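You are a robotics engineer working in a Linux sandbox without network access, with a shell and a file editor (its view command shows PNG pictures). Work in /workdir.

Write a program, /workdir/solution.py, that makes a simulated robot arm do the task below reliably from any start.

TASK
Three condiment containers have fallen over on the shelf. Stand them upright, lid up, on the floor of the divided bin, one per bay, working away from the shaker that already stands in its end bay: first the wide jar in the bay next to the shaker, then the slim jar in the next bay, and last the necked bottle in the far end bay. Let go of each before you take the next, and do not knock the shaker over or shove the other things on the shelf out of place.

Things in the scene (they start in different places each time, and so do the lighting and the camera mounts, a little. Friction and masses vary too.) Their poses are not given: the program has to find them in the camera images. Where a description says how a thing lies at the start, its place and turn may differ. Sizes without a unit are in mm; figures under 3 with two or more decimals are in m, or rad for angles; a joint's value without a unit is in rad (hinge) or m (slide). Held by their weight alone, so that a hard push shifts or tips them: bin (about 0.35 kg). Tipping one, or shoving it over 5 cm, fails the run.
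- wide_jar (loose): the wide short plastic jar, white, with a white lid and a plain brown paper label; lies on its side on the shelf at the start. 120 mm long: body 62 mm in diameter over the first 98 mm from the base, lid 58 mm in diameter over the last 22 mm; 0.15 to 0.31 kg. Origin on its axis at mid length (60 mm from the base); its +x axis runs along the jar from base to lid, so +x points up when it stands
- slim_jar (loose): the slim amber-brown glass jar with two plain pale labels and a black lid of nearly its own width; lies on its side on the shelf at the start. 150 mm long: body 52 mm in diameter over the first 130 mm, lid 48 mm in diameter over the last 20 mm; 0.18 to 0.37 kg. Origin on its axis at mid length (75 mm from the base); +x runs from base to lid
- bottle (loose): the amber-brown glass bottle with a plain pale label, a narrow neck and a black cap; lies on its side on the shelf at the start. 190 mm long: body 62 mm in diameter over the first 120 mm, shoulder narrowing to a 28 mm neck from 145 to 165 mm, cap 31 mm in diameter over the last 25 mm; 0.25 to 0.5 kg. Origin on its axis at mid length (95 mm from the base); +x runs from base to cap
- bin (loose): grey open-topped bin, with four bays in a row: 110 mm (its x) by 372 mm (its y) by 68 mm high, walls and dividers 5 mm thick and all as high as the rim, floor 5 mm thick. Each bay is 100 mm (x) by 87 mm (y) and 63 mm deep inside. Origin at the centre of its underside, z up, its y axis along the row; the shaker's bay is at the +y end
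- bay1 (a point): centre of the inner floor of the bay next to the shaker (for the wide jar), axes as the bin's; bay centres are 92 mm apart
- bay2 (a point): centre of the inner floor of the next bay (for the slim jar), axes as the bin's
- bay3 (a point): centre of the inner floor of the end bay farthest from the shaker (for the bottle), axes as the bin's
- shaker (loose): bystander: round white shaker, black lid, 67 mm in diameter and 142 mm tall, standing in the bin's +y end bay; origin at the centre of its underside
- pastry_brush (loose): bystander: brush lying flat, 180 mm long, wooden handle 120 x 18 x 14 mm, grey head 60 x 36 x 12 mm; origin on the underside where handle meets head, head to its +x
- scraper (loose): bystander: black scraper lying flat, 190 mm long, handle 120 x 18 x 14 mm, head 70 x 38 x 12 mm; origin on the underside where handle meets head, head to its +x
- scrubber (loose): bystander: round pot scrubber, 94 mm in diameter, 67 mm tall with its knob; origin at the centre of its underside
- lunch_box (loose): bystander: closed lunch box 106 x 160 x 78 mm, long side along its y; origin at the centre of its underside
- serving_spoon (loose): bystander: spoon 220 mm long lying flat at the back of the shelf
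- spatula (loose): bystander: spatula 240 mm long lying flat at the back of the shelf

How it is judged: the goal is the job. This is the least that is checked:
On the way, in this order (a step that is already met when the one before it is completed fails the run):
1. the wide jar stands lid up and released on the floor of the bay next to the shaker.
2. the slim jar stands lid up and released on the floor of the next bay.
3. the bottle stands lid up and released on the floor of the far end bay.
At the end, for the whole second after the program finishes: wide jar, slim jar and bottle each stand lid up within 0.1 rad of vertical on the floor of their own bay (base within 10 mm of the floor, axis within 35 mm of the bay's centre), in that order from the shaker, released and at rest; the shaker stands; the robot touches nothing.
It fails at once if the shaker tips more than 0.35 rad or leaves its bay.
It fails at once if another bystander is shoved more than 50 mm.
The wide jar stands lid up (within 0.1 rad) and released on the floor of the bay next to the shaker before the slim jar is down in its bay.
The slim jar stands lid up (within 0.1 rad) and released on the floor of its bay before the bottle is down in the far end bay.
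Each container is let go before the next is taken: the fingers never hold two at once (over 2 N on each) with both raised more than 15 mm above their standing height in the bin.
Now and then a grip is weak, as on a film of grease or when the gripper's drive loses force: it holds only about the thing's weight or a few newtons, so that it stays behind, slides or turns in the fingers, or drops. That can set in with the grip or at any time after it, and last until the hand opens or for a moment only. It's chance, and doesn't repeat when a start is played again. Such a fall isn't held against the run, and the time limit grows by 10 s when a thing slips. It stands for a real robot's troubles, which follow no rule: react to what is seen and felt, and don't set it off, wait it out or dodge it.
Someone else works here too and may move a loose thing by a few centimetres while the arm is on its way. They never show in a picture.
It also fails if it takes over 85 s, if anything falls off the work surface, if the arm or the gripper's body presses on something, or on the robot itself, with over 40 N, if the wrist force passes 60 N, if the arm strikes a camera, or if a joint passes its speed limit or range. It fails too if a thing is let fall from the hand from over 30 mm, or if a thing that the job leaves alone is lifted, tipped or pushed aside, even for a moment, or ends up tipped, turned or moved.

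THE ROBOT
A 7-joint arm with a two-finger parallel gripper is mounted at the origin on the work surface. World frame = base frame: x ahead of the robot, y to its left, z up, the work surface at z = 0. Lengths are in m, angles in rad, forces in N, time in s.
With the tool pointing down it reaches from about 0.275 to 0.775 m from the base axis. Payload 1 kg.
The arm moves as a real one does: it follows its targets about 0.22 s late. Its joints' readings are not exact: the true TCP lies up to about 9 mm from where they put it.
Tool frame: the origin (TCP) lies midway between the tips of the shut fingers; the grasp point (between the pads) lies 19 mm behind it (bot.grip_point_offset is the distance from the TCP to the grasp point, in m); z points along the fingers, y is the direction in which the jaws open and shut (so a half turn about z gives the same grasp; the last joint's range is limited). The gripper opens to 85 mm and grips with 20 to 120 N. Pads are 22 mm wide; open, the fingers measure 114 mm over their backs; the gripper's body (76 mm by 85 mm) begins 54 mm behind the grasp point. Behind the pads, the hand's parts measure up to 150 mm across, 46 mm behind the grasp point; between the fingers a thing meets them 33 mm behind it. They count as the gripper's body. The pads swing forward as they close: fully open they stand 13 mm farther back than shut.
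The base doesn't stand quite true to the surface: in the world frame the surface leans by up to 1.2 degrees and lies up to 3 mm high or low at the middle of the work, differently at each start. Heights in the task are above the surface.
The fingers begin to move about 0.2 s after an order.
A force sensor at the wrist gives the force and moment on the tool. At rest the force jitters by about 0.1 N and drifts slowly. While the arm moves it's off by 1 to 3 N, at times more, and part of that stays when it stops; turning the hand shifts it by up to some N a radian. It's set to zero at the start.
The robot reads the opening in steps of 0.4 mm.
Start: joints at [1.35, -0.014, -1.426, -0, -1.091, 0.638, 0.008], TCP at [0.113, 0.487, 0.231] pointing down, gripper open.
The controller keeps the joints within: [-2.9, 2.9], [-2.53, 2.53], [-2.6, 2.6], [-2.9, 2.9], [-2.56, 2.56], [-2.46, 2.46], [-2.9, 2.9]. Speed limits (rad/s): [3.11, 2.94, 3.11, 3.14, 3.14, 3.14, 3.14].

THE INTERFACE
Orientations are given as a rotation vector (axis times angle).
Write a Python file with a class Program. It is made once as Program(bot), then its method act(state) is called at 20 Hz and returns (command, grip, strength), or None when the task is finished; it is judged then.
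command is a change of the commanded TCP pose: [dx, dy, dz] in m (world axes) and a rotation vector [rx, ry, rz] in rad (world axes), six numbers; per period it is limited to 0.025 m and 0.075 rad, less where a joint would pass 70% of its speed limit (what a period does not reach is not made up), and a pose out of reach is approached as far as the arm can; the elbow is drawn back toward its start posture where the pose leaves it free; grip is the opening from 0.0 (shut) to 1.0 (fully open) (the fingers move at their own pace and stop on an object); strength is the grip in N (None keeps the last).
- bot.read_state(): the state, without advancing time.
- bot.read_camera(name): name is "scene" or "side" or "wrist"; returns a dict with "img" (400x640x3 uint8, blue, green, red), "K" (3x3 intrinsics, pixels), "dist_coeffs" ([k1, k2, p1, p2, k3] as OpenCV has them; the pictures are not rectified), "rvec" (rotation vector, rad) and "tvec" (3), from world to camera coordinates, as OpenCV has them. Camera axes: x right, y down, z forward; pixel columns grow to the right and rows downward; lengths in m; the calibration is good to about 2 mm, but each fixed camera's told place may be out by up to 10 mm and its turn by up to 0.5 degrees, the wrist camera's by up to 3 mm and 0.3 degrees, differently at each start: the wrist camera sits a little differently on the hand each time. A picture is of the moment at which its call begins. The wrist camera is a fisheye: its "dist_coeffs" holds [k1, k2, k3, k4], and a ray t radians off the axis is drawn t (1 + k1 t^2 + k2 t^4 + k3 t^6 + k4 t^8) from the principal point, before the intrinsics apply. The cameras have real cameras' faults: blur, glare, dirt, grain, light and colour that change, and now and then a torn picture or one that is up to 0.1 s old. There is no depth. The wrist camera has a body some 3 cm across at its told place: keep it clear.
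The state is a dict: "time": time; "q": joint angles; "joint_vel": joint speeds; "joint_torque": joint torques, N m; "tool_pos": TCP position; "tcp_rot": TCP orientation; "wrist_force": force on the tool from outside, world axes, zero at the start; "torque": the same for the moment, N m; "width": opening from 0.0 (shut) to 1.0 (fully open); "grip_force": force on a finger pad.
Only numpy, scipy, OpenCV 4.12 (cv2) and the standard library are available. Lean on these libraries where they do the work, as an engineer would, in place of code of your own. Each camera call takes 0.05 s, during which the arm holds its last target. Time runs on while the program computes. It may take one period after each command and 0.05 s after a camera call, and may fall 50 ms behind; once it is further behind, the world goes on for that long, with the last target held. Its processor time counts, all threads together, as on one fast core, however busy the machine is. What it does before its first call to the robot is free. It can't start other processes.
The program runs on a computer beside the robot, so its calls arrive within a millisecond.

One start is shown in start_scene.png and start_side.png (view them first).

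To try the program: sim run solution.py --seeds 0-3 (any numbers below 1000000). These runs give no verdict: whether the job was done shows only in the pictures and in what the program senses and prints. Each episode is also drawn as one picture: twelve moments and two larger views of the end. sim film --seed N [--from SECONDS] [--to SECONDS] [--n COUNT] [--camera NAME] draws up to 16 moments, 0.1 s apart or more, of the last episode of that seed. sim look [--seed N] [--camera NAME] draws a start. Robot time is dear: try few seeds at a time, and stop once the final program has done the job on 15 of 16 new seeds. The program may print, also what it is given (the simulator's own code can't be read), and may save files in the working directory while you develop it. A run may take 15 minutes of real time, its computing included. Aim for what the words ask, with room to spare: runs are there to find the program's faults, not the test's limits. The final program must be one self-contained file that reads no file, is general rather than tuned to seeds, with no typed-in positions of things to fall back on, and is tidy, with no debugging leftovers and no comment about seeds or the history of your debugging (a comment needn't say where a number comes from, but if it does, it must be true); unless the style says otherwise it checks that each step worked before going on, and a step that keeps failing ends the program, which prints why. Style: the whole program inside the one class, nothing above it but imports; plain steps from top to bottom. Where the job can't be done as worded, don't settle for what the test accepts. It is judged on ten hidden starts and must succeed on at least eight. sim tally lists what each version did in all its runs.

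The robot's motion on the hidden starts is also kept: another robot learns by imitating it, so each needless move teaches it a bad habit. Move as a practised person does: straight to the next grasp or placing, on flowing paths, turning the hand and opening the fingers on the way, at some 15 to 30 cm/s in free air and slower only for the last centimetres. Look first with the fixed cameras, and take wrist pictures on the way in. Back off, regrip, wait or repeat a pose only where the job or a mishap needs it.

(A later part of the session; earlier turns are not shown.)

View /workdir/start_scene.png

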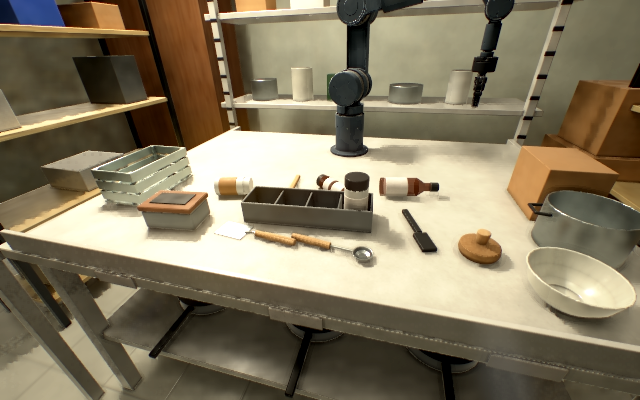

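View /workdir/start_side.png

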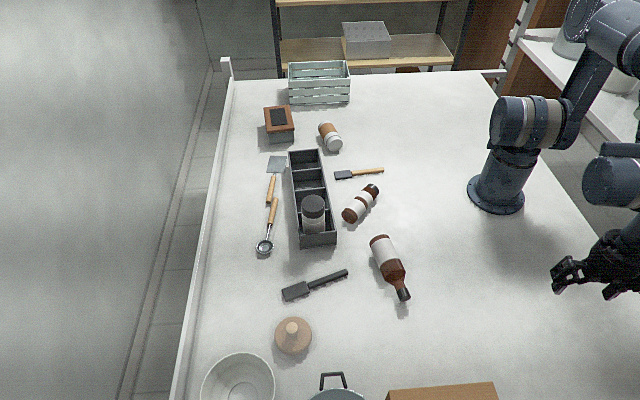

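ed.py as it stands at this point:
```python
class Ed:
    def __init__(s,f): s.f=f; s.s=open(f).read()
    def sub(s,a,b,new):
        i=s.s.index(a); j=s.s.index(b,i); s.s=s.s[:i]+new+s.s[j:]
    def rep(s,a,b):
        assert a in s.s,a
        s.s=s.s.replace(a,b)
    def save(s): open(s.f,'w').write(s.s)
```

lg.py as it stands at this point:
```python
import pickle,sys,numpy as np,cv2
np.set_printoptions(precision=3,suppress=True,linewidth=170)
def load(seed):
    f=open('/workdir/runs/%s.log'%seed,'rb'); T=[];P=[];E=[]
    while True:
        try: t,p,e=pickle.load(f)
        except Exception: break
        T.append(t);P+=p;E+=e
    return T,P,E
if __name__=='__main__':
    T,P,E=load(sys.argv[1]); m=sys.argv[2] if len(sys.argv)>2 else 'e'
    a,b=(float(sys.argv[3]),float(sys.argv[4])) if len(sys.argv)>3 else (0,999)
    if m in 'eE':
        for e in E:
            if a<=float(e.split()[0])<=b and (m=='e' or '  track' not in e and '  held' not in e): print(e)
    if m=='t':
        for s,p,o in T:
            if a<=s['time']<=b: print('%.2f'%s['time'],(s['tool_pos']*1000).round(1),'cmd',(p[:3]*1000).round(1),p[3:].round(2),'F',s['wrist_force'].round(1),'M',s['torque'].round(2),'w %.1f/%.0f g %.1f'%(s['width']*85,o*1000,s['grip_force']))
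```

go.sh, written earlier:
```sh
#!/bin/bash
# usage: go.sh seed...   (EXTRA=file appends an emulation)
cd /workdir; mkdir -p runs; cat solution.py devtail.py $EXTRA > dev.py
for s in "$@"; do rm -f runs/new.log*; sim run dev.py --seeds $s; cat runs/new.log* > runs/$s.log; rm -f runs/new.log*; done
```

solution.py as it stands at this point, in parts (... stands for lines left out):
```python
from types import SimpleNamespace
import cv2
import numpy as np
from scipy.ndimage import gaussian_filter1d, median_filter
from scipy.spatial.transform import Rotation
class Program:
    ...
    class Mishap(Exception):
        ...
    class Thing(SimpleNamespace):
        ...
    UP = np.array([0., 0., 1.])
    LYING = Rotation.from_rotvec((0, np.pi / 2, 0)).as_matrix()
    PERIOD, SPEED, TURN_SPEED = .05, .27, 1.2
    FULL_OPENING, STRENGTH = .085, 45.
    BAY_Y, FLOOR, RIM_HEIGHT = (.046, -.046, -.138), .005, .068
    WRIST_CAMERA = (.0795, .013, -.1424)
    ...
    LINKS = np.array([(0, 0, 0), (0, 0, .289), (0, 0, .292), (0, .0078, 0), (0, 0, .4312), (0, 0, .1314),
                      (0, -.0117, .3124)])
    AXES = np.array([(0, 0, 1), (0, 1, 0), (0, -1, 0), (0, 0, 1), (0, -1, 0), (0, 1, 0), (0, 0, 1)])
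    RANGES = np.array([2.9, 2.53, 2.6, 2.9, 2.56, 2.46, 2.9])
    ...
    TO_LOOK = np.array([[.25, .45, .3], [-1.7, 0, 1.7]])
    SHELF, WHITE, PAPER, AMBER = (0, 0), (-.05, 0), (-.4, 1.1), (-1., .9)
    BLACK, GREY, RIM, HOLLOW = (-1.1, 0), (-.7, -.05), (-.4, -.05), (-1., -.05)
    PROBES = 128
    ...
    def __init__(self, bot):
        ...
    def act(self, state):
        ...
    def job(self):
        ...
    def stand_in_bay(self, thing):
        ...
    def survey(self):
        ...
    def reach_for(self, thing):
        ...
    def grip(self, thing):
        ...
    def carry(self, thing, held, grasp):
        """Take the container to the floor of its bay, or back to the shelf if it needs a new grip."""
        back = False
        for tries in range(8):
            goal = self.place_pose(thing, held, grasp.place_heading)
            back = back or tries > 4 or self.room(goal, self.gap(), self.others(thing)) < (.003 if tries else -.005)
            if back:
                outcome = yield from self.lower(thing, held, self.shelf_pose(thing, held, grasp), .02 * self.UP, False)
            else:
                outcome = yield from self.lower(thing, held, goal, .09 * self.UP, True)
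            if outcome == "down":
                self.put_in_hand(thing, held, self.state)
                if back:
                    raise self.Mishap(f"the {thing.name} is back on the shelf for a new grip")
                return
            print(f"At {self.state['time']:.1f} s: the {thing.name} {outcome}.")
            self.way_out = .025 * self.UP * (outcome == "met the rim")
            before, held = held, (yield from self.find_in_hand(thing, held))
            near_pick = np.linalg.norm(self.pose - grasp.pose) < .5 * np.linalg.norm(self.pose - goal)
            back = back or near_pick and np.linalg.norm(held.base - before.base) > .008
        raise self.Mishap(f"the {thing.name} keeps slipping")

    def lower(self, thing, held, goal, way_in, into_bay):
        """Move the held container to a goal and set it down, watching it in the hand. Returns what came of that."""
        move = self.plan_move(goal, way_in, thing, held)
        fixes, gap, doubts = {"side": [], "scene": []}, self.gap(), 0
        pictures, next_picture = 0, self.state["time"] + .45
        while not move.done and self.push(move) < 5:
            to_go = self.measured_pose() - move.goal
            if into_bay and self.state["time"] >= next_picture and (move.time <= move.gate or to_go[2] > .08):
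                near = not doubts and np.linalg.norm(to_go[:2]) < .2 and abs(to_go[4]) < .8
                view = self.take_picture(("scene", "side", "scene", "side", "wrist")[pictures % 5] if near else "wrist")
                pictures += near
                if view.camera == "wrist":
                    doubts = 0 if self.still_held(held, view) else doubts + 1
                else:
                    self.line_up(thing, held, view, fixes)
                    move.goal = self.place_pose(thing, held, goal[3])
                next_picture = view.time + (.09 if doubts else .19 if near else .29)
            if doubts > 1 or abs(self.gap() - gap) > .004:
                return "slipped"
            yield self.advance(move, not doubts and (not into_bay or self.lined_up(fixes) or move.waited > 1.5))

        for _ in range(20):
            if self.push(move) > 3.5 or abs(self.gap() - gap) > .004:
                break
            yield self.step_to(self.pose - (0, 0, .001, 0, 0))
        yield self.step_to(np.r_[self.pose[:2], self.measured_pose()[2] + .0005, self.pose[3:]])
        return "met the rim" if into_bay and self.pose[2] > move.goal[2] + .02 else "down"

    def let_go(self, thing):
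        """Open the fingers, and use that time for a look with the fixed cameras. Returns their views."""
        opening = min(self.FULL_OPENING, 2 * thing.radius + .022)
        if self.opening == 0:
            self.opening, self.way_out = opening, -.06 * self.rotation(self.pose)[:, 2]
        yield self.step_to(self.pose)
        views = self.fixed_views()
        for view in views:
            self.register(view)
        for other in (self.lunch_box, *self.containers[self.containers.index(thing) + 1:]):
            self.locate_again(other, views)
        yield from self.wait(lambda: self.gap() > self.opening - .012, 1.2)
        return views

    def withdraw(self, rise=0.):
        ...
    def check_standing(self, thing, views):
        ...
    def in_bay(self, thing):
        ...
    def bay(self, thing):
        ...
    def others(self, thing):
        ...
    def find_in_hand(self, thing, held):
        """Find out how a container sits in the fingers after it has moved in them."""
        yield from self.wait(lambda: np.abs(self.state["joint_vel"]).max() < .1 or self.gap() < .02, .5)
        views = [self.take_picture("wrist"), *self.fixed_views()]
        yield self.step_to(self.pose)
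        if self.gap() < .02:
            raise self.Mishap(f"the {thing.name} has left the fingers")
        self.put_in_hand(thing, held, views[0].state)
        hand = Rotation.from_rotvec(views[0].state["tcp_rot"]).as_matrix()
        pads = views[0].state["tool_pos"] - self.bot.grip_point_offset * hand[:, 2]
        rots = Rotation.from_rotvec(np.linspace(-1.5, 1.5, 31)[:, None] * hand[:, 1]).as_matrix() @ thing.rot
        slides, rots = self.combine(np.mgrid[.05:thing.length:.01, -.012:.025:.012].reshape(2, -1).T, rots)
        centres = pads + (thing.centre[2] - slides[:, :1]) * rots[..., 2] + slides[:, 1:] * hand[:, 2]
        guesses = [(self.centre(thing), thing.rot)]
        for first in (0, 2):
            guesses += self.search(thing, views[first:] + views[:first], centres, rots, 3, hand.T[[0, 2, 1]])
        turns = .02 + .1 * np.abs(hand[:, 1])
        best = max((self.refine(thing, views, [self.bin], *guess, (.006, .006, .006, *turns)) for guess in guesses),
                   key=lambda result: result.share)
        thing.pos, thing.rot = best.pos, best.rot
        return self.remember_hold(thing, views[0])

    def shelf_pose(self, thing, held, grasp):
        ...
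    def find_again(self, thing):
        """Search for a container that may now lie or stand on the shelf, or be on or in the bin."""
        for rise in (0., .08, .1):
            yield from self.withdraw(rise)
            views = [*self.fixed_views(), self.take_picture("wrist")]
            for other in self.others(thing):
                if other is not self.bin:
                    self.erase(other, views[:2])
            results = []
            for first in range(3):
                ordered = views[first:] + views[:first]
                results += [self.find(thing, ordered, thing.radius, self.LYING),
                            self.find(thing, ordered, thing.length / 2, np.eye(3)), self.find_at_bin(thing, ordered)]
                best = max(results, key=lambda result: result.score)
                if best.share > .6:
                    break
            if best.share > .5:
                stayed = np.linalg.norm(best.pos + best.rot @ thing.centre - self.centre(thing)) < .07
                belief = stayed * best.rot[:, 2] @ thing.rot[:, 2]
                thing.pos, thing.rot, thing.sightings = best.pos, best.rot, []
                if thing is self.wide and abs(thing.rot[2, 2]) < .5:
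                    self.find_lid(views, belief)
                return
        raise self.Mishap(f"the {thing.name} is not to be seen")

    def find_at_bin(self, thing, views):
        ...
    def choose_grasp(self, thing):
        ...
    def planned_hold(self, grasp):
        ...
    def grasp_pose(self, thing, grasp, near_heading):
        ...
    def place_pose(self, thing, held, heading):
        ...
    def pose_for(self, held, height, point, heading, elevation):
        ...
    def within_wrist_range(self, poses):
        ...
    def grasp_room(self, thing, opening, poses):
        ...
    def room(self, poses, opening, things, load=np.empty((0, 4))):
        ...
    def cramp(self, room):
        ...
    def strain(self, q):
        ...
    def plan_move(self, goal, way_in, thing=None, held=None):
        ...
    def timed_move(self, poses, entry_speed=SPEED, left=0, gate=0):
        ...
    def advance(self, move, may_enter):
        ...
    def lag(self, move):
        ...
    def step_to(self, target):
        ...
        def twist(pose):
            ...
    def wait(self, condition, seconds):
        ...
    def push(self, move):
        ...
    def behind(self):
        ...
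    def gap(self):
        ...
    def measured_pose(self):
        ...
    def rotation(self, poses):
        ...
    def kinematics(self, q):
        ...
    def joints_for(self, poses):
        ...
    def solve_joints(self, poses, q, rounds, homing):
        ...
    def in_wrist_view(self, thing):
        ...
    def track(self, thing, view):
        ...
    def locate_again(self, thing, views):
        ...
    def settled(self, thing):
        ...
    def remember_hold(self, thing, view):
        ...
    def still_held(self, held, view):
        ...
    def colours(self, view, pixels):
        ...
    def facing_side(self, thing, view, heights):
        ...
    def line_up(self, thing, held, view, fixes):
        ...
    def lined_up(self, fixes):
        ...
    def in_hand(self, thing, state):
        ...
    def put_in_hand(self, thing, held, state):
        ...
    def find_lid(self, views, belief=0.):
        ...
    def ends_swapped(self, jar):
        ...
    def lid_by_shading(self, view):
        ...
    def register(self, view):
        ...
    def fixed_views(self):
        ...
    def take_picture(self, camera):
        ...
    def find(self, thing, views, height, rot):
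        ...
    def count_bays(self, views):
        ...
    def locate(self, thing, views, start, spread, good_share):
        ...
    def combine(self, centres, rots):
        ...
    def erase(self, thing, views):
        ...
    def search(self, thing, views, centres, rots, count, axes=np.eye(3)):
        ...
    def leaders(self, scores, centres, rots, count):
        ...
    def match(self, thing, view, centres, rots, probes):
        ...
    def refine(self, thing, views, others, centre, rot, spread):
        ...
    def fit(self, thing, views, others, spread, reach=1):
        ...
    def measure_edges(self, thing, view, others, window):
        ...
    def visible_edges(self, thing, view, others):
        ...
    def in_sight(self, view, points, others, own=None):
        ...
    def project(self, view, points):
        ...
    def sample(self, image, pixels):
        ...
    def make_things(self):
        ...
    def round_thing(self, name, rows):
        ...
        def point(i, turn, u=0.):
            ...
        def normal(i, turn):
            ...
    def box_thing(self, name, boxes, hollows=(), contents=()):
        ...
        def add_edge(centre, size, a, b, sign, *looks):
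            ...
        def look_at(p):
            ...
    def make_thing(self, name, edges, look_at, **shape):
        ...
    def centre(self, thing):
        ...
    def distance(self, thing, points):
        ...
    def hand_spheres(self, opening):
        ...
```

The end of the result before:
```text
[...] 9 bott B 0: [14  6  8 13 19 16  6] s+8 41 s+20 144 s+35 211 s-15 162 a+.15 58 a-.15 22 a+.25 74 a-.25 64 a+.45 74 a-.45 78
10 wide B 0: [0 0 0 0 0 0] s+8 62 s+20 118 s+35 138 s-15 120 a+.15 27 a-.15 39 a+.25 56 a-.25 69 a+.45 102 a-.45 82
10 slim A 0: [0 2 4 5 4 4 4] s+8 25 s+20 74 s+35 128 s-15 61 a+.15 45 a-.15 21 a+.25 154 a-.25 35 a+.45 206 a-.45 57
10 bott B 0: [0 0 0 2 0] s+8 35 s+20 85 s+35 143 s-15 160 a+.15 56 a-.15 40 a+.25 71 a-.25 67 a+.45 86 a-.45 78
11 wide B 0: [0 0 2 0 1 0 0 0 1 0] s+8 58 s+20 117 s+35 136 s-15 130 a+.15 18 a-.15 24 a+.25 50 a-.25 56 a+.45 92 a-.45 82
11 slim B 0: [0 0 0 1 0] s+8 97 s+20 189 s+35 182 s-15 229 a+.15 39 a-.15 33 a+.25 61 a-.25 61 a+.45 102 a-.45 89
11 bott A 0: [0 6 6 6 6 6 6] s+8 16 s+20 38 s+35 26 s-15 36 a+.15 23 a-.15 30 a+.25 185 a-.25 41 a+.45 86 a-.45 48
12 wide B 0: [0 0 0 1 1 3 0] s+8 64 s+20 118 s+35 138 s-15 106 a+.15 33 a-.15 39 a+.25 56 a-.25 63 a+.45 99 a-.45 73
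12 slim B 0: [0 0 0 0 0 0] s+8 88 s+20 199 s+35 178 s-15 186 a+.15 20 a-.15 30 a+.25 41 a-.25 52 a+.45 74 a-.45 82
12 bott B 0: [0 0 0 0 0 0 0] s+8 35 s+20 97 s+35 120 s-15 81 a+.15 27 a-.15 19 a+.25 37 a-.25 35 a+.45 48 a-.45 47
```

```bash
cd /workdir && export OMP_NUM_THREADS=1 OPENBLAS_NUM_THREADS=1 && cat > e4.py <<'E'
from ed import Ed
e=Ed('solution.py')
e.rep('''self.shelf_pose(thing, held, grasp), .02 * self.UP, False)''','''self.shelf_pose(thing, held, grasp), False)''')
e.rep('''outcome = yield from self.lower(thing, held, goal, .09 * self.UP, True)''','''outcome = yield from self.lower(thing, held, goal, True, insist=tries < 2)''')
e.rep('''    def lower(self, thing, held, goal, way_in, into_bay):''','''    def lower(self, thing, held, goal, into_bay, insist=False):''')
e.rep('''        move = self.plan_move(goal, way_in, thing, held)
''','''        move = self.plan_move(goal, (.09 if into_bay else .02) * self.UP, thing, held)
''')
e.rep('''                return "slipped"
            yield self.advance(move, not doubts and (not into_bay or self.lined_up(fixes) or move.waited > 1.5))
''','''                return "slipped"
            if insist and move.waited > 1.6 and move.time <= move.gate:
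                return "is not seen over its bay"
            ready = not into_bay or self.lined_up(fixes) or move.waited > 1 and not insist
            yield self.advance(move, ready and not doubts)
''')
e.save()
E
python e4.py; cat > emu1.py <<'E'

Base2 = Program
class Program(Base2):
    # (container, try) -> (start after grip, duration, slack in mm over the gripped opening)
    PLAN = {("wide jar",0):(0,99,2.0), ("slim jar",0):(1.3,.2,2.6), ("bottle",0):(0,99,1.6)}
    def grip(s,t):
        s.n=getattr(s,'n',{}); k=s.n.get(t.name,0); s.n[t.name]=k+1
        h=yield from Base2.grip(s,t)
        s.weak=(s.state['time'],s.gap(),s.PLAN.get((t.name,k))); return h
    def act(s,state):
        r=Base2.act(s,state); w=getattr(s,'weak',None)
        if r is not None and w and w[2]:
            if s.opening>0: s.weak=None
            elif w[2][0]<=state['time']-w[0]<w[2][0]+w[2][1] and s.gap()>w[1]-.003 and not getattr(s,'gone',0)==w[0]:
                if abs(state['grip_force'])<.05 and state['time']-w[0]>w[2][0]+.6: s.gone=w[0]
                r=(r[0],(w[1]+w[2][2]/1000)/.085,r[2])
        return r
E
EXTRA=emu1.py ./go.sh 13; python lg.py 13 E
```

```text
seed 13: ran (50.28 s, 1.98 s of it while the program computed)
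  peaks (forces smoothed over 0.04 s; joint_speed as a share of its limit): {'wrist_N': 19.74, 'joint_speed': 0.47}; upsets: ['wide_jar was moved 32 mm at 2.6 s']
  printed:
    At 5.9 s: the wide jar slipped.
    At 6.6 s: the wide jar slipped.
    At 6.8 s: the wide jar has left the fingers.
    At 13.8 s: the wide jar slipped.
    At 23.3 s: the slim jar slipped.
    At 23.7 s: the slim jar has left the fingers.
    At 37.2 s: the bottle slipped.
    At 37.8 s: the bottle slipped.
    At 38.0 s: the bottle has left the fingers.
    All three stand in their bays.
seed 13 drawn, picture: /workdir/pics/film_48_13.png
1 run
0.00 GRASP wide jar B 0.65 0.086 open 0.085 room 0.033 [ 0.437 -0.083  0.015  1.235 -0.65 ] place -1.616 cpu 0.036
0.00 MOVE [ 0.437 -0.083  0.015  1.235 -0.65 ] T 3.85 gate 2.867 top 0.231 cpu 0.024
4.97 CLOSE
5.37 GRIPPED 0.06 48.846 [69.4 -0.  33.4] [-0.793  0.    -0.609]
5.37 MOVE [ 0.651  0.163  0.076 -1.616  0.916] T 4.6 gate 3.257 top 0.195 cpu 0.048
5.82 DOUBT 51
5.92 DOUBT 142
6.52 INHAND [69.4 -0.  33.4] [-0.793  0.    -0.609] -> [32.1  0.  62.5] [-0.798  0.    -0.603] [0.2, 0.38, 0.31, 0.34, 0.48]
6.52 MOVE [ 0.428 -0.1    0.06   1.235 -0.647] T 1.35 gate 0.82 top 0.108 cpu 0.024
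6.77 OPEN [ 0.434 -0.1    0.067  1.118 -0.585] [ 0.433 -0.1    0.066  1.12  -0.582]
8.62 FOUND wide jar [ 0.497 -0.054  0.03 ] [-0.325 -0.946  0.   ] [(1.3, 0.76), (1.19, 0.55), (1.19, 0.55), (0.74, 0.22), (0.58, 0.28), (0.45, 0.19)]
8.62 GRASP wide jar B 0.65 0.086 open 0.085 room 0.02 [ 0.472 -0.125  0.015  1.24  -0.65 ] place -1.615 cpu 0.052
8.62 MOVE [ 0.472 -0.125  0.015  1.24  -0.65 ] T 1.55 gate 0.551 top 0.126 cpu 0.044
10.76 CLOSE
11.16 GRIPPED 0.06 48.579 [69.6 -0.  30.7] [-0.792  0.    -0.611]
11.16 MOVE [ 0.651  0.165  0.075 -1.615  0.913] T 4.6 gate 3.285 top 0.177 cpu 0.036
13.71 DOUBT 57
13.81 DOUBT 62
14.41 INHAND [69.6 -0.  30.7] [-0.792  0.    -0.611] -> [63.2  0.  47.3] [-0.711 -0.    -0.703] [0.78, 0.83, 0.24, 0.32, 0.25, 0.82]
14.41 MOVE [ 0.651  0.158  0.079 -1.615  0.791] T 2.55 gate 1.218 top 0.181 cpu 0.036
17.16 OPEN [ 0.656  0.16   0.085 -1.615  0.793] [ 0.656  0.159  0.085 -1.615  0.791]
17.46 STAND wide jar off [ 1.1 -0.   4.1] [-0.005 -0.008  1.   ] shift [ 5.  7.  8.  7. -7.  0.]
17.46 GRASP slim jar B 0.55 0.1 open 0.08 room 0.011 [ 0.513 -0.277  0.006 -0.215 -0.55 ] place -1.619 cpu 0.052
17.46 MOVE [ 0.513 -0.277  0.006 -0.215 -0.55 ] T 3.3 gate 2.342 top 0.13 cpu 0.031
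21.11 CLOSE
21.56 GRIPPED 0.05 47.472 [85.2 -0.  33.8] [-0.853  0.    -0.522]
21.56 MOVE [ 0.652  0.072  0.092 -1.619  1.022] T 3.65 gate 2.325 top 0.205 cpu 0.036
23.21 DOUBT 121
23.31 DOUBT 109
23.71 OPEN [ 0.588 -0.086  0.185 -1.073  0.391] [ 0.589 -0.086  0.184 -1.083  0.403]
25.51 FOUND slim jar [ 0.617 -0.168  0.023] [-0.61   0.792 -0.   ] [(1.4, 0.84), (0.72, 0.26), (0.7, 0.35), (0.7, 0.21), (0.65, 0.4), (0.63, 0.21)]
25.51 GRASP slim jar B 0.65 0.114 open 0.068 room 0.001 [ 0.554 -0.086  0.008 -0.914 -0.65 ] place -1.617 cpu 0.072
25.51 MOVE [ 0.554 -0.086  0.008 -0.914 -0.65 ] T 2.25 gate 1.261 top 0.251 cpu 0.032
28.54 CLOSE
28.89 GRIPPED 0.05 46.555 [90.1 -0.  47.6] [-0.788  0.    -0.615]
28.89 MOVE [ 0.657  0.072  0.103 -1.617  0.908] T 3.35 gate 2.033 top 0.215 cpu 0.035
32.59 OPEN [ 0.653  0.073  0.107 -1.616  0.909] [ 0.653  0.072  0.108 -1.617  0.908]
32.89 STAND slim jar off [-0.7 -0.5  5.1] [ 0.019 -0.015  1.   ] shift [ 5.  5.  9.  7. -9.  0.]
32.89 GRASP bottle B 0.55 0.104 open 0.085 room 0.017 [ 0.455  0.358  0.013 -1.625 -0.551] place -1.907 cpu 0.064
32.89 MOVE [ 0.455  0.358  0.013 -1.625 -0.551] T 3.25 gate 2.252 top 0.181 cpu 0.04
36.19 CLOSE
36.59 GRIPPED 0.06 47.121 [88.5 -0.  30.8] [-0.856  0.    -0.516]
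36.59 MOVE [ 0.655 -0.02   0.093 -1.907  1.028] T 3.55 gate 2.193 top 0.185 cpu 0.052
37.09 DOUBT 84
37.19 DOUBT 113
37.79 INHAND [88.5 -0.  30.8] [-0.856  0.    -0.516] -> [22.1  0.  37.4] [-0.186 -0.    -0.983] [0.15, 0.16, 0.15, 0.15, 0.16, 0.25, 0.17]
37.79 MOVE [ 0.464  0.378  0.045 -1.625  0.187] T 1.2 gate 0.702 top 0.072 cpu 0.028
38.04 OPEN [ 0.46   0.325  0.073 -1.653 -0.388] [ 0.46   0.325  0.072 -1.653 -0.384]
39.89 FOUND bottle [0.45  0.262 0.032] [0.023 1.    0.   ] [(1.31, 0.82), (0.73, 0.28), (0.69, 0.16), (0.66, 0.14), (0.65, 0.27), (0.62, 0.21)]
39.89 GRASP bottle B 0.55 0.104 open 0.085 room 0.021 [ 0.452  0.356  0.016 -1.594 -0.55 ] place -1.606 cpu 0.04
39.89 MOVE [ 0.452  0.356  0.016 -1.594 -0.55 ] T 1.55 gate 0.556 top 0.139 cpu 0.028
42.18 CLOSE
42.58 GRIPPED 0.06 47.982 [88.1  0.  29.3] [-0.858  0.    -0.514]
42.58 MOVE [ 0.649 -0.018  0.092 -1.606  1.031] T 3.55 gate 2.23 top 0.193 cpu 0.032
47.43 OPEN [ 0.648 -0.021  0.102 -1.605  1.032] [ 0.648 -0.021  0.103 -1.606  1.031]
47.73 STAND bottle off [-0.9  4.9  4.9] [ 0.01  -0.054  0.999] shift [  3.   1.  11.   5. -13.   4.]
48.88 STAND wide jar off [1.6 4.6 2.1] [-0.008 -0.013  1.   ] shift [  3.   1.  11.   5. -13.   4.]
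48.88 STAND slim jar off [ 1.1 -0.5  3.5] [ 0.005 -0.006  1.   ] shift [  3.   1.  11.   5. -13.   4.]
48.88 STAND bottle off [-1.3  8.3  3.1] [0.022 0.001 1.   ] shift [  3.   1.  11.   5. -13.   4.]
```

View /workdir/pics/film_48_13.png

```bash
cd /workdir && export OMP_NUM_THREADS=1 OPENBLAS_NUM_THREADS=1 && python lg.py 13 t 5.2 7.2; python lg.py 13 t 11.1 14.6 | awk 'NR%3==0'; python lg.py 13 e 11 14.5 | grep -v track; python off.py 13 11.1 14.5
```

View /workdir/m.png

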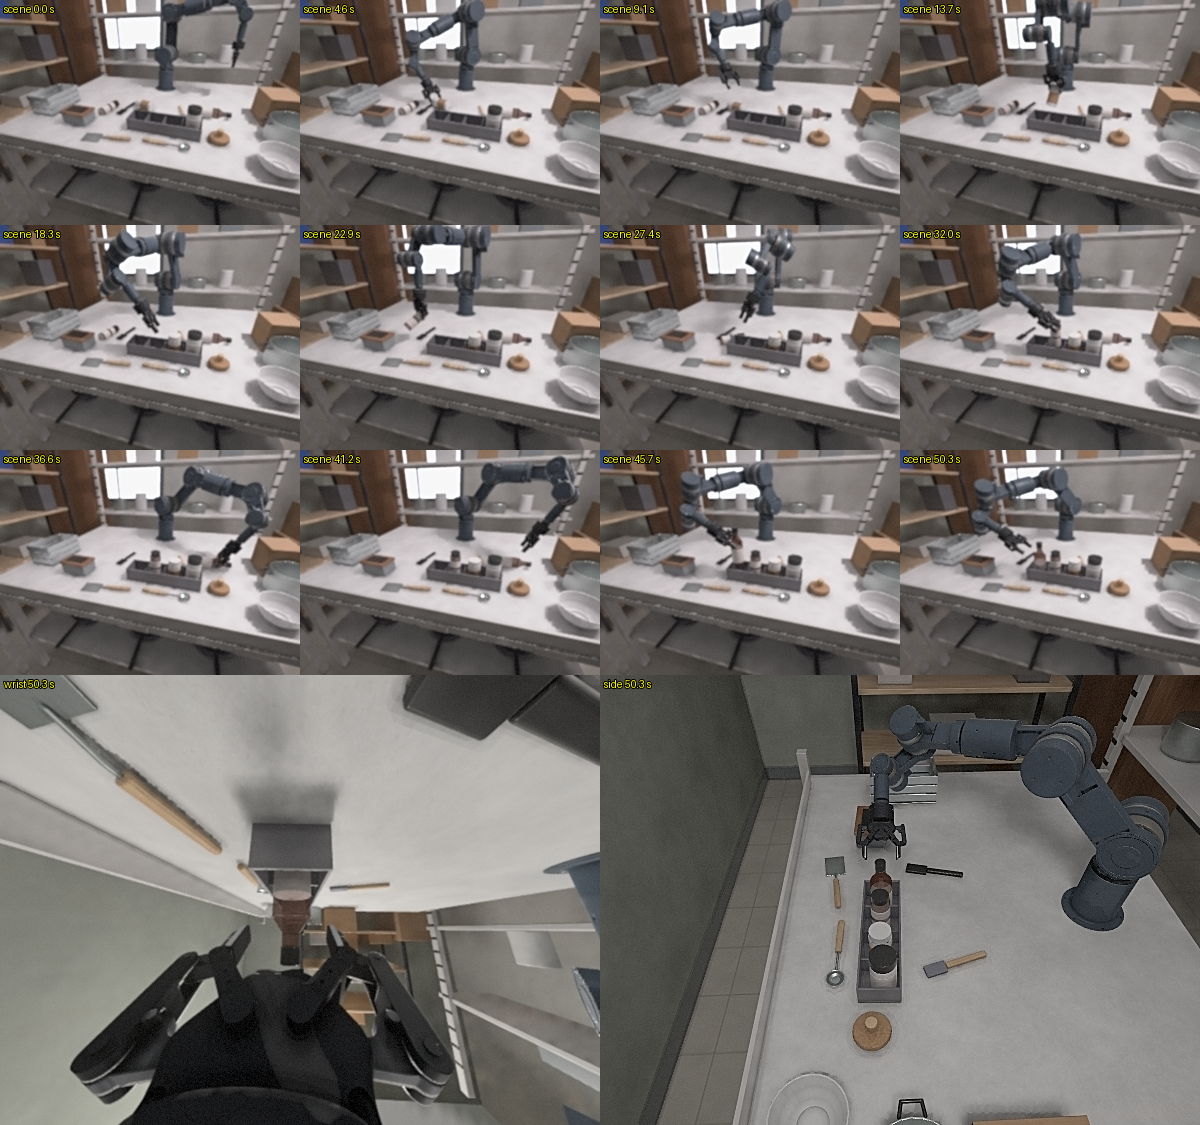

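```text
5.22 [ 424.5 -111.1   15.9] cmd [ 424.2 -110.6   14.9] [ 1.23 -0.64] F [-0.6 -2.1 -0.9] M [-0.4   0.14  0.01] w 79.6/0 g 0.0
5.27 [ 424.6 -111.2   15.7] cmd [ 424.2 -110.6   14.9] [ 1.23 -0.64] F [-0.7 -1.7 -0.9] M [-0.41  0.14  0.01] w 72.8/0 g 0.0
5.32 [ 424.7 -111.2   15.6] cmd [ 424.2 -110.6   14.9] [ 1.23 -0.64] F [-0.6 -2.1 -0.6] M [-0.41  0.15 -0.  ] w 66.0/0 g 0.0
5.37 [ 424.9 -111.2   15.7] cmd [ 424.2 -110.6   15.5] [ 1.23 -0.64] F [-1.9  1.9 11.1] M [ 1.15 -0.01  0.29] w 59.6/0 g 48.8
5.47 [ 425.1 -110.9   15.7] cmd [ 424.2 -110.6   16.7] [ 1.23 -0.64] F [-1.8 -3.6  6.4] M [0.1  0.08 0.1 ] w 59.6/0 g 47.5
5.52 [ 425.1 -110.9   15.7] cmd [ 424.2 -110.6   19.5] [ 1.23 -0.64] F [-2.1 -4.6  7.6] M [0.1  0.05 0.07] w 59.6/0 g 47.5
5.57 [ 425.1 -110.9   15.7] cmd [ 424.3 -110.5   24.2] [ 1.23 -0.64] F [-1.2 -5.3  8.1] M [ 0.04 -0.09 -0.03] w 59.6/0 g 47.6
5.62 [ 425.1 -110.7   15.7] cmd [ 424.6 -110.2   30.8] [ 1.23 -0.64] F [ 0.3 -4.6  7.1] M [-0.   -0.32 -0.24] w 59.6/0 g 47.5
5.67 [ 424.6 -110.1   15.8] cmd [ 425.3 -109.3   39. ] [ 1.22 -0.64] F [-0.  -2.6 -0.7] M [-0.4   0.08 -0.02] w 61.5/0 g 0.0
5.72 [ 423.6 -108.8   16.6] cmd [ 426.9 -107.4   47.8] [ 1.2  -0.63] F [-0.2 -2.4 -2. ] M [-0.43  0.13 -0.01] w 61.5/0 g 0.1
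5.77 [ 423.1 -107.7   19.1] cmd [ 429.4 -104.4   56.5] [ 1.17 -0.61] F [-0.  -2.  -2.9] M [-0.44  0.16  0.02] w 61.5/0 g 0.0
5.82 [ 423.6 -107.2   24.1] cmd [433.4 -99.6  65.2] [ 1.12 -0.58] F [-1.8 -0.9 -2.1] M [-0.46  0.18  0.02] w 61.5/0 g 0.0
5.92 [ 428.  -107.2   39.2] cmd [433.4 -99.6  65.2] [ 1.12 -0.58] F [-0.7 -1.8  0.2] M [-0.39  0.13 -0.01] w 61.5/0 g 0.0
6.02 [ 431.9 -105.4   52.1] cmd [433.4 -99.6  65.2] [ 1.12 -0.58] F [-0.8 -0.7  0.2] M [-0.36  0.12  0.01] w 61.5/0 g 0.0
6.07 [ 433.1 -103.4   57.1] cmd [433.4 -99.6  65.2] [ 1.12 -0.58] F [ 0.3 -1.3 -0.1] M [-0.32  0.14  0.  ] w 61.5/0 g 0.0
6.12 [ 433.9 -101.5   60.8] cmd [433.4 -99.6  65.2] [ 1.12 -0.58] F [ 0.4 -0.8 -0.8] M [-0.34  0.14 -0.  ] w 61.5/0 g 0.0
6.17 [ 434.5 -100.4   63.2] cmd [433.4 -99.6  65.2] [ 1.12 -0.58] F [ 0.1 -0.3 -0.1] M [-0.32  0.16  0.02] w 61.5/0 g 0.0
6.22 [434.6 -99.9  64.5] cmd [433.4 -99.6  65.2] [ 1.12 -0.58] F [-0.4 -1.4  0.8] M [-0.33  0.16 -0.  ] w 61.5/0 g 0.0
6.27 [434.5 -99.7  64.9] cmd [433.4 -99.6  65.2] [ 1.12 -0.58] F [-0.2 -0.9 -0.3] M [-0.35  0.16 -0.  ] w 61.5/0 g 0.0
6.32 [434.2 -99.6  65. ] cmd [433.4 -99.6  65.2] [ 1.12 -0.58] F [-0.7 -1.1 -0.8] M [-0.35  0.17  0.01] w 55.8/0 g 0.0
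6.52 [ 434.7 -100.3   66. ] cmd [433.4 -99.6  65.8] [ 1.12 -0.58] F [-0.7 -7.2 17. ] M [ 0.24 -0.72 -0.24] w 26.0/0 g 9.0
6.57 [ 435.  -100.5   66.4] cmd [433.4 -99.6  65.8] [ 1.12 -0.58] F [-0.6 -7.6 17.8] M [ 0.27 -0.65 -0.2 ] w 18.5/0 g 9.4
6.77 [434.3 -99.7  66.8] cmd [433.4 -99.6  65.8] [ 1.12 -0.58] F [-1.8 -4.   7.1] M [-0.09 -0.04 -0.03] w 0.0/84 g 4.0
6.82 [434.2 -99.6  66.8] cmd [433.4 -99.6  65.8] [ 1.12 -0.58] F [-1.6 -4.3  6.8] M [-0.1  -0.03 -0.02] w -0.0/84 g 3.9
6.97 [434.2 -99.6  66.8] cmd [433.4 -99.6  65.8] [ 1.12 -0.58] F [-1.9 -4.3  6.8] M [-0.08 -0.01 -0.  ] w -0.0/84 g 3.9
7.02 [434.1 -99.4  66.9] cmd [433.4 -99.6  65.8] [ 1.12 -0.58] F [-1.4 -3.  11.2] M [ 0.47 -0.36 -0.03] w 6.0/84 g 6.0
7.07 [433.9 -99.   66.9] cmd [433.4 -99.6  65.8] [ 1.12 -0.58] F [-0.6 -1.1 11. ] M [ 0.82 -0.53  0.02] w 13.2/84 g 6.0
7.12 [433.6 -98.7  66.9] cmd [433.4 -99.6  65.8] [ 1.12 -0.58] F [0.2 1.2 6.4] M [ 0.69 -0.42  0.07] w 20.7/84 g 3.7
7.17 [433.6 -98.6  66.8] cmd [433.4 -99.6  65.8] [ 1.12 -0.58] F [-0.4 -0.   0.9] M [-0.04  0.01  0.04] w 28.3/84 g 0.7
11.26 [ 480.7 -124.7   12.8] cmd [ 480.1 -124.9   13.5] [ 1.22 -0.65] F [-1.2 -3.   5.6] M [0.08 0.01 0.05] w 59.6/0 g 47.2
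11.41 [ 480.7 -124.8   12.8] cmd [ 479.8 -124.5   27.4] [ 1.22 -0.64] F [-1.1 -3.1  5.8] M [0.08 0.04 0.05] w 59.6/0 g 47.2
11.56 [ 480.2 -123.8   15.7] cmd [ 477.5 -118.3   50.6] [ 1.16 -0.61] F [-0.7 -2.  -4.5] M [-0.81  0.3   0.01] w 59.6/0 g 48.8
11.76 [ 480.3 -120.4   39.4] cmd [ 474.1 -102.6   69.2] [ 1.   -0.52] F [-0.5 -0.7 -4.4] M [-0.73  0.26  0.01] w 59.6/0 g 48.8
11.91 [ 477.9 -111.8   55.5] cmd [473.9 -89.6  80.4] [ 0.86 -0.45] F [ 0.1 -1.3 -3.7] M [-0.64  0.32  0.  ] w 59.6/0 g 48.9
12.11 [475.  -94.7  73.3] cmd [475.  -78.2  89.5] [ 0.74 -0.38] F [-0.2 -0.2 -3.2] M [-0.47  0.34  0.02] w 59.6/0 g 48.9
12.31 [474.6 -80.7  84.2] cmd [477.  -67.5  97.3] [ 0.63 -0.32] F [-1.2  1.4 -1.4] M [-0.35  0.38  0.01] w 59.6/0 g 49.0
12.46 [475.5 -71.7  90.7] cmd [479.6 -56.7 104.8] [ 0.51 -0.26] F [ 0.1  0.9 -2.3] M [-0.33  0.31 -0.04] w 59.6/0 g 49.0
12.66 [474.8 -57.9  95.3] cmd [483.3 -44.9 112.4] [ 0.38 -0.18] F [ 0.1  1.1 -2. ] M [-0.19  0.31 -0.02] w 59.6/0 g 49.0
12.81 [479.  -49.9 104.9] cmd [488.3 -31.3 120.8] [ 0.23 -0.1 ] F [ 0.7  3.3 -2.3] M [-0.18  0.31 -0.02] w 59.6/0 g 49.1
13.01 [484.7 -35.5 115.2] cmd [494.2 -16.9 129.1] [ 0.07 -0.02] F [ 1.6  1.9 -2.1] M [-0.09  0.23 -0.04] w 59.6/0 g 49.1
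13.21 [490.8 -19.5 124.9] cmd [501.5  -1.6 137.3] [-0.1   0.08] F [ 2.7  2.4 -1.5] M [ 0.    0.11 -0.06] w 59.6/0 g 49.1
13.36 [495.3  -7.8 131.4] cmd [509.1  12.8 144.5] [-0.25  0.16] F [ 2.1  3.3 -1.7] M [ 0.02  0.07 -0.05] w 59.6/0 g 49.1
13.56 [503.9   6.2 140.4] cmd [517.9  28.4 151.6] [-0.42  0.26] F [ 3.7  1.5 -2.9] M [-0.04 -0.11 -0.1 ] w 59.6/0 g 49.1
13.71 [509.5  20.9 146.1] cmd [527.7  44.  158.1] [-0.59  0.35] F [ 5.   2.1 -0.8] M [-0.05 -0.1  -0.09] w 59.2/0 g 51.0
13.96 [522.4  40.3 154.1] cmd [527.7  44.  158.1] [-0.59  0.35] F [ 6.2  1.4 -2.5] M [-0.14 -0.24 -0.13] w 59.2/0 g 51.1
14.11 [525.   44.1 155.9] cmd [527.7  44.  158.1] [-0.59  0.35] F [ 5.9  1.3 -2.5] M [-0.2  -0.23 -0.12] w 59.2/0 g 51.1
14.41 [527.2  44.6 158.7] cmd [528.2  44.4 158.1] [-0.6   0.35] F [ 6.   1.7 -3. ] M [-0.22 -0.24 -0.14] w 59.2/0 g 51.1
14.56 [527.6  44.7 158.8] cmd [534.1  50.  159.5] [-0.65  0.37] F [ 6.4  1.8 -3.4] M [-0.23 -0.24 -0.13] w 59.2/0 g 51.1
11.16 GRIPPED 0.06 48.579 [69.6 -0.  30.7] [-0.792  0.    -0.611]
11.16 MOVE [ 0.651  0.165  0.075 -1.615  0.913] T 4.6 gate 3.285 top 0.177 cpu 0.036
11.61   held 0
11.91   held 0
12.21   held 1
12.51   held 6
12.81   held 4
13.11   held 1
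13.41   held 0
13.71 DOUBT 57
13.81 DOUBT 62
14.41 INHAND [69.6 -0.  30.7] [-0.792  0.    -0.611] -> [63.2  0.  47.3] [-0.711 -0.    -0.703] [0.78, 0.83, 0.24, 0.32, 0.25, 0.82]
14.41 MOVE [ 0.651  0.158  0.079 -1.615  0.791] T 2.55 gate 1.218 top 0.181 cpu 0.036
```

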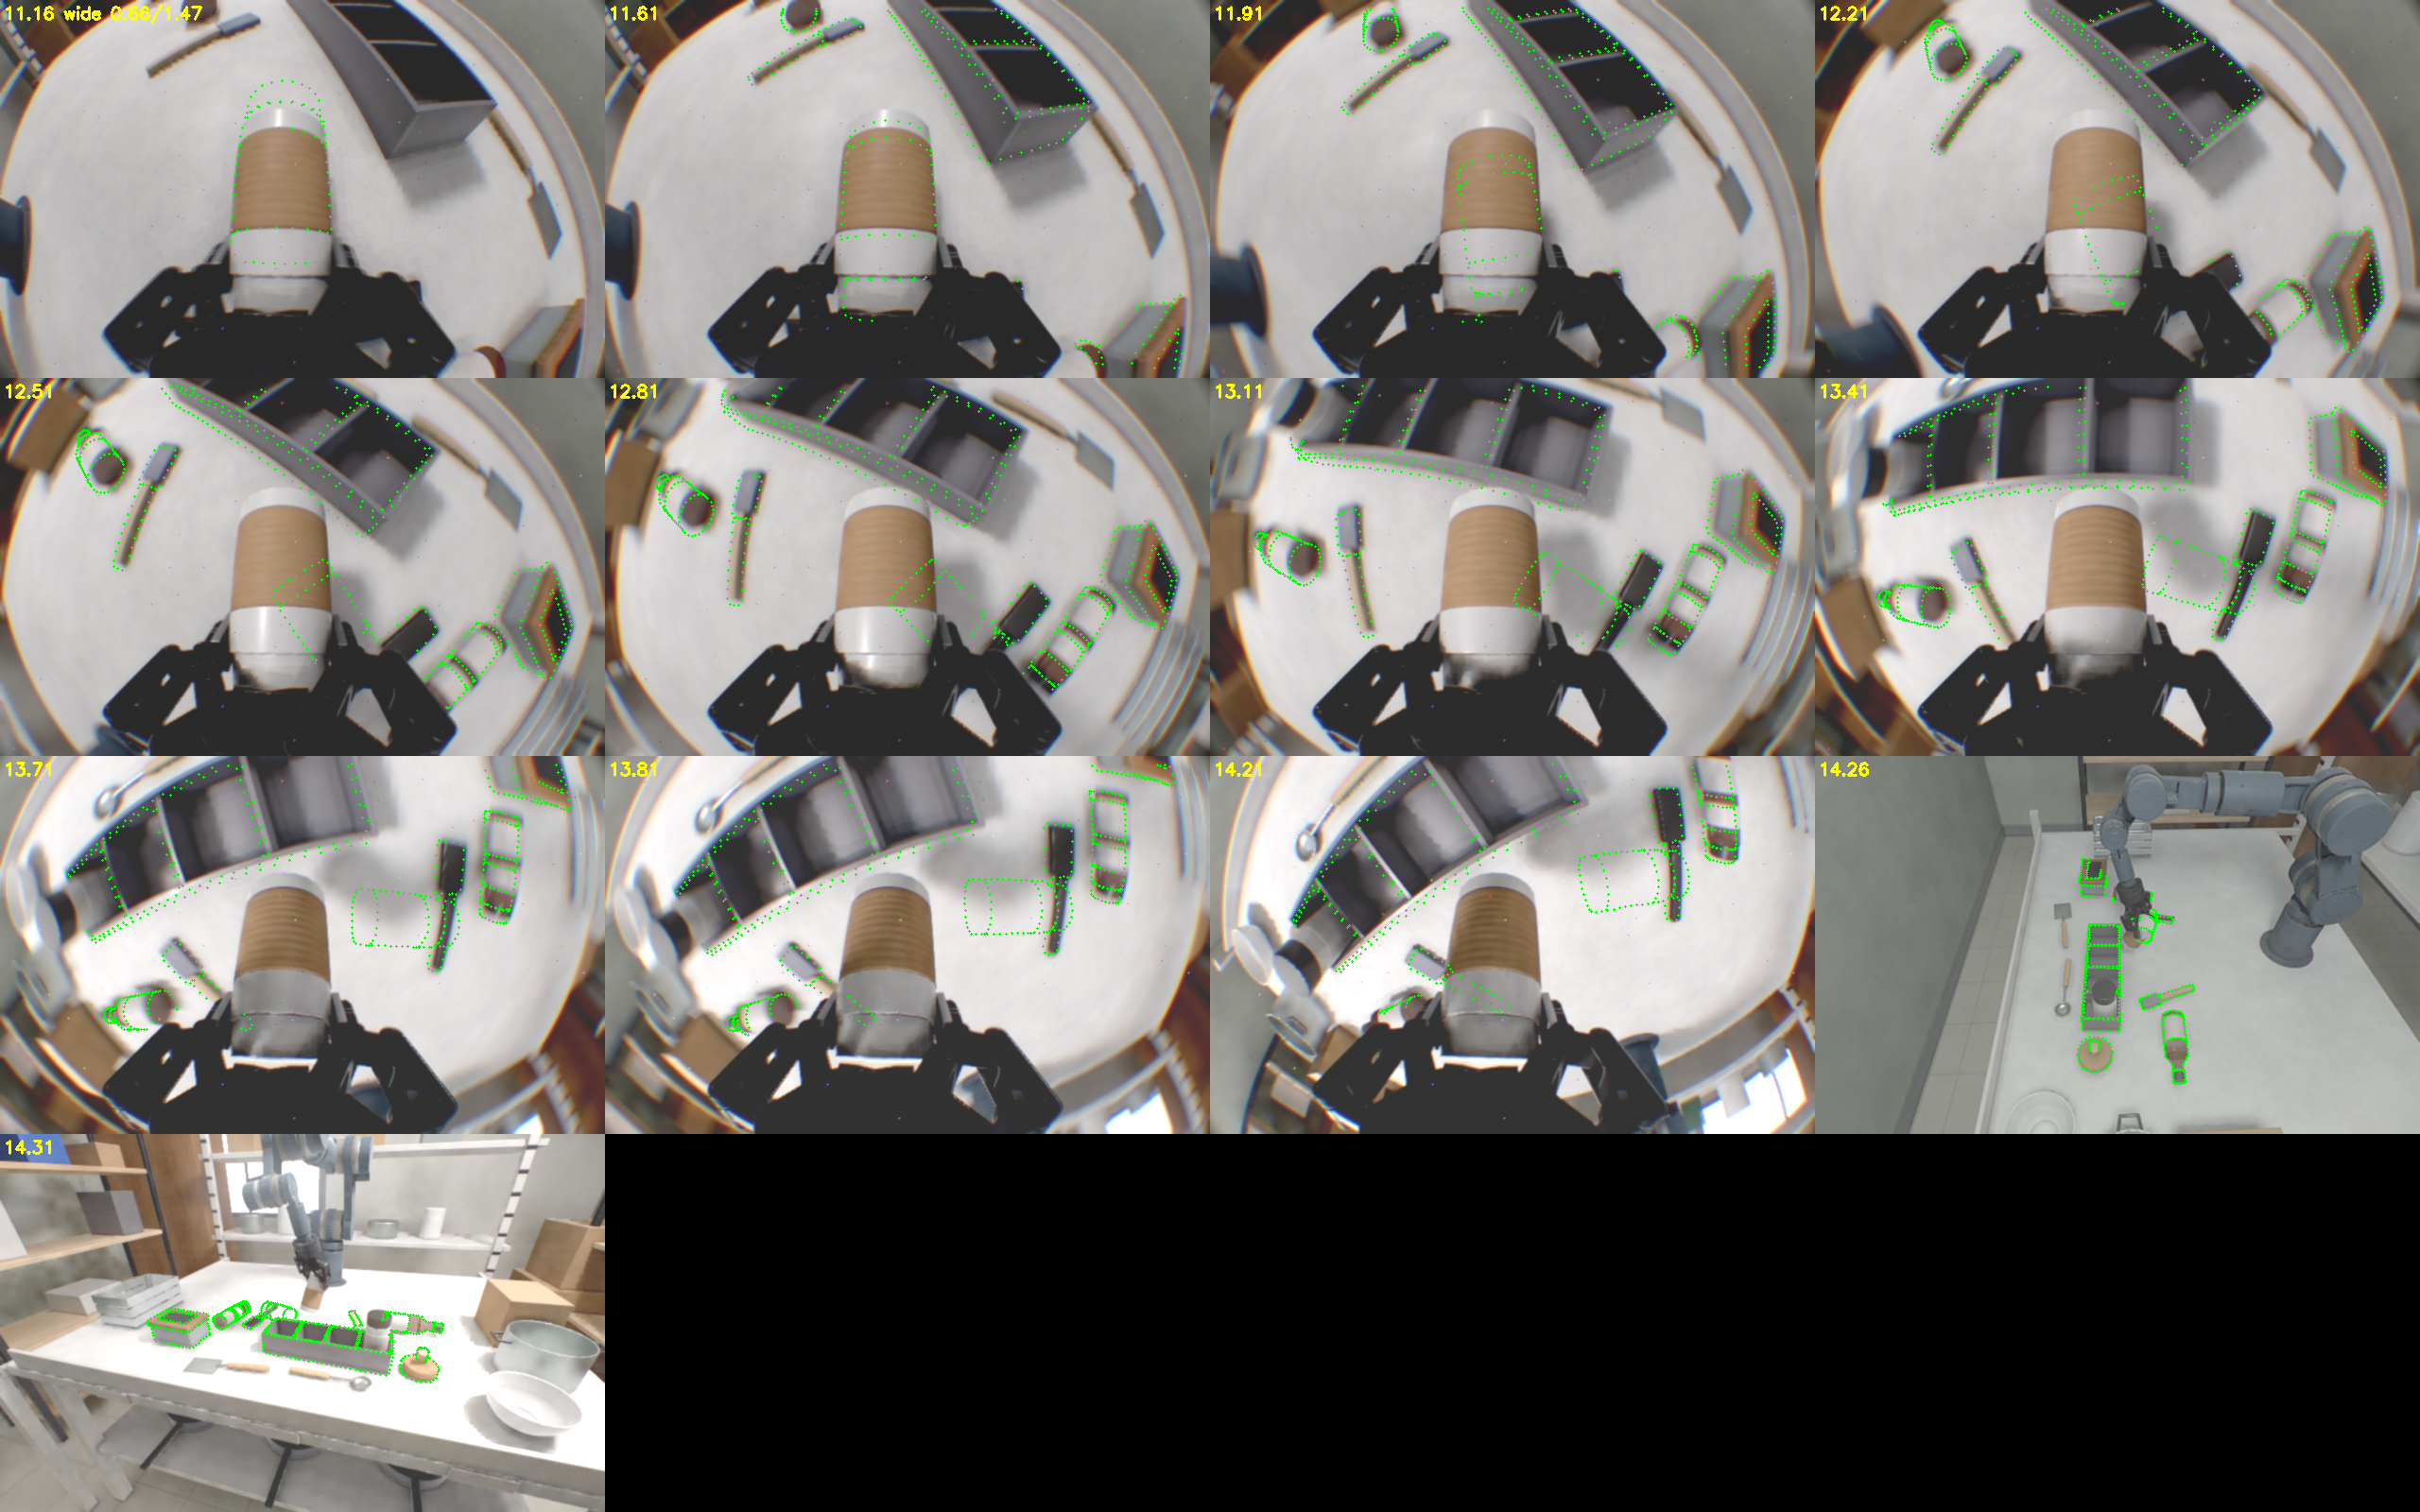

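```bash
cd /workdir && export OMP_NUM_THREADS=1 OPENBLAS_NUM_THREADS=1 && cat > e5.py <<'E'
from ed import Ed
e=Ed('solution.py')
e.rep('''        opening = min(self.FULL_OPENING, 2 * thing.radius + .022)
        if self.opening == 0:
            self.opening, self.way_out = opening, -.06 * self.rotation(self.pose)[:, 2]
''','''        if self.opening == 0:
            self.opening = min(self.FULL_OPENING, 2 * thing.radius + .022)
            self.way_out = -.06 * self.rotation(self.pose)[:, 2] * (self.gap() > .02)
''')
e.rep('''        for rise in (0., .08, .1):
            yield from self.withdraw(rise)
''','''        for rise in (0., .08, .1):
            if rise or self.way_out.any():
                yield from self.withdraw(rise)
''')
e.rep('''        thing.pos, thing.rot = best.pos, best.rot
        return self.remember_hold(thing, views[0])
''','''        if best.share > .5:
            thing.pos, thing.rot = best.pos, best.rot
        return self.remember_hold(thing, views[0])
''')
e.save()
E
python e5.py; cat > emu2.py <<'E'

Base2 = Program
class Program(Base2):
    # container -> (horizontal distance to bay at which it starts, ticks, slack mm)
    PLAN = {"wide jar":(.012,8,3.), "slim jar":(.075,8,3.), "bottle":(.03,1,2.4)}
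    def grip(s,t):
        s.n=getattr(s,'n',{}); k=s.n.get(t.name,0); s.n[t.name]=k+1
        h=yield from Base2.grip(s,t)
        s.weak=[t,h,s.gap(),s.PLAN[t.name][1]] if k==0 else None; s.on=False; return h
    def act(s,state):
        r=Base2.act(s,state); w=getattr(s,'weak',None)
        if r is not None and w and s.opening==0:
            t,h=w[:2]; d,n,sl=s.PLAN[t.name]
            base=Rotation.from_rotvec(state['tcp_rot']).apply(h.base)+state['tool_pos']
            s.on=s.on or np.linalg.norm((base-s.bay(t))[:2])<d
            if s.on and w[3]>0:
                w[3]-=1; r=(r[0],(w[2]+sl/1000)/.085,r[2]); s.log('WEAK',base-s.bay(t))
        return r
E
EXTRA=emu2.py ./go.sh 14; python lg.py 14 E
```

```text
seed 14: stopped at 13.60 s: the arm or the gripper's body pressed on something with over 40 N (gripper body/arm wrist3 on wide_jar_c0) (13.6 s, 1.38 s of it while the program computed)
  peaks (forces smoothed over 0.04 s; joint_speed as a share of its limit): {'wrist_N': 50.11, 'joint_speed': 0.49}
  printed:
    At 8.7 s: the wide jar slipped.
    At 9.0 s: the wide jar has left the fingers.
seed 14 drawn, picture: /workdir/pics/film_49_14.png
1 run
0.00 GRASP wide jar B 0.65 0.086 open 0.085 room 0.031 [ 0.519  0.295  0.014 -1.872 -0.65 ] place -1.791 cpu 0.04
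0.00 MOVE [ 0.519  0.295  0.014 -1.872 -0.65 ] T 4.2 gate 3.199 top 0.231 cpu 0.024
4.96 CLOSE
5.36 GRIPPED 0.06 47.815 [69.2  0.  31.8] [-0.793 -0.    -0.61 ]
5.36 MOVE [ 0.706  0.073  0.076 -1.791  0.915] T 3.6 gate 2.273 top 0.25 cpu 0.032
7.81 WEAK [0.004 0.011 0.138]
7.91 WEAK [0.003 0.005 0.122]
7.96 WEAK [0.003 0.003 0.115]
8.01 WEAK [0.002 0.001 0.109]
8.11 WEAK [0.002 0.001 0.097]
8.16 WEAK [0.001 0.001 0.092]
8.21 WEAK [0.001 0.001 0.086]
8.31 WEAK [-0.     0.002  0.074]
9.01 OPEN [ 0.705  0.074  0.106 -1.793  0.917] [ 0.703  0.073  0.101 -1.791  0.915]
9.71 FOUND wide jar [0.635 0.048 0.098] [ 0.799 -0.246 -0.549] [(0.85, 0.59), (0.84, 0.48), (0.78, 0.46), (0.73, 0.42), (0.71, 0.37), (0.63, 0.34)]
9.71 GRASP wide jar A 0.65 0.086 open 0.085 room -0.031 [ 0.687  0.033  0.044 -0.298  1.231] place 1.354 cpu 0.04
9.71 MOVE [ 0.687  0.033  0.044 -0.298  1.231] T 2.75 gate 1.75 top 0.166 cpu 0.032
```

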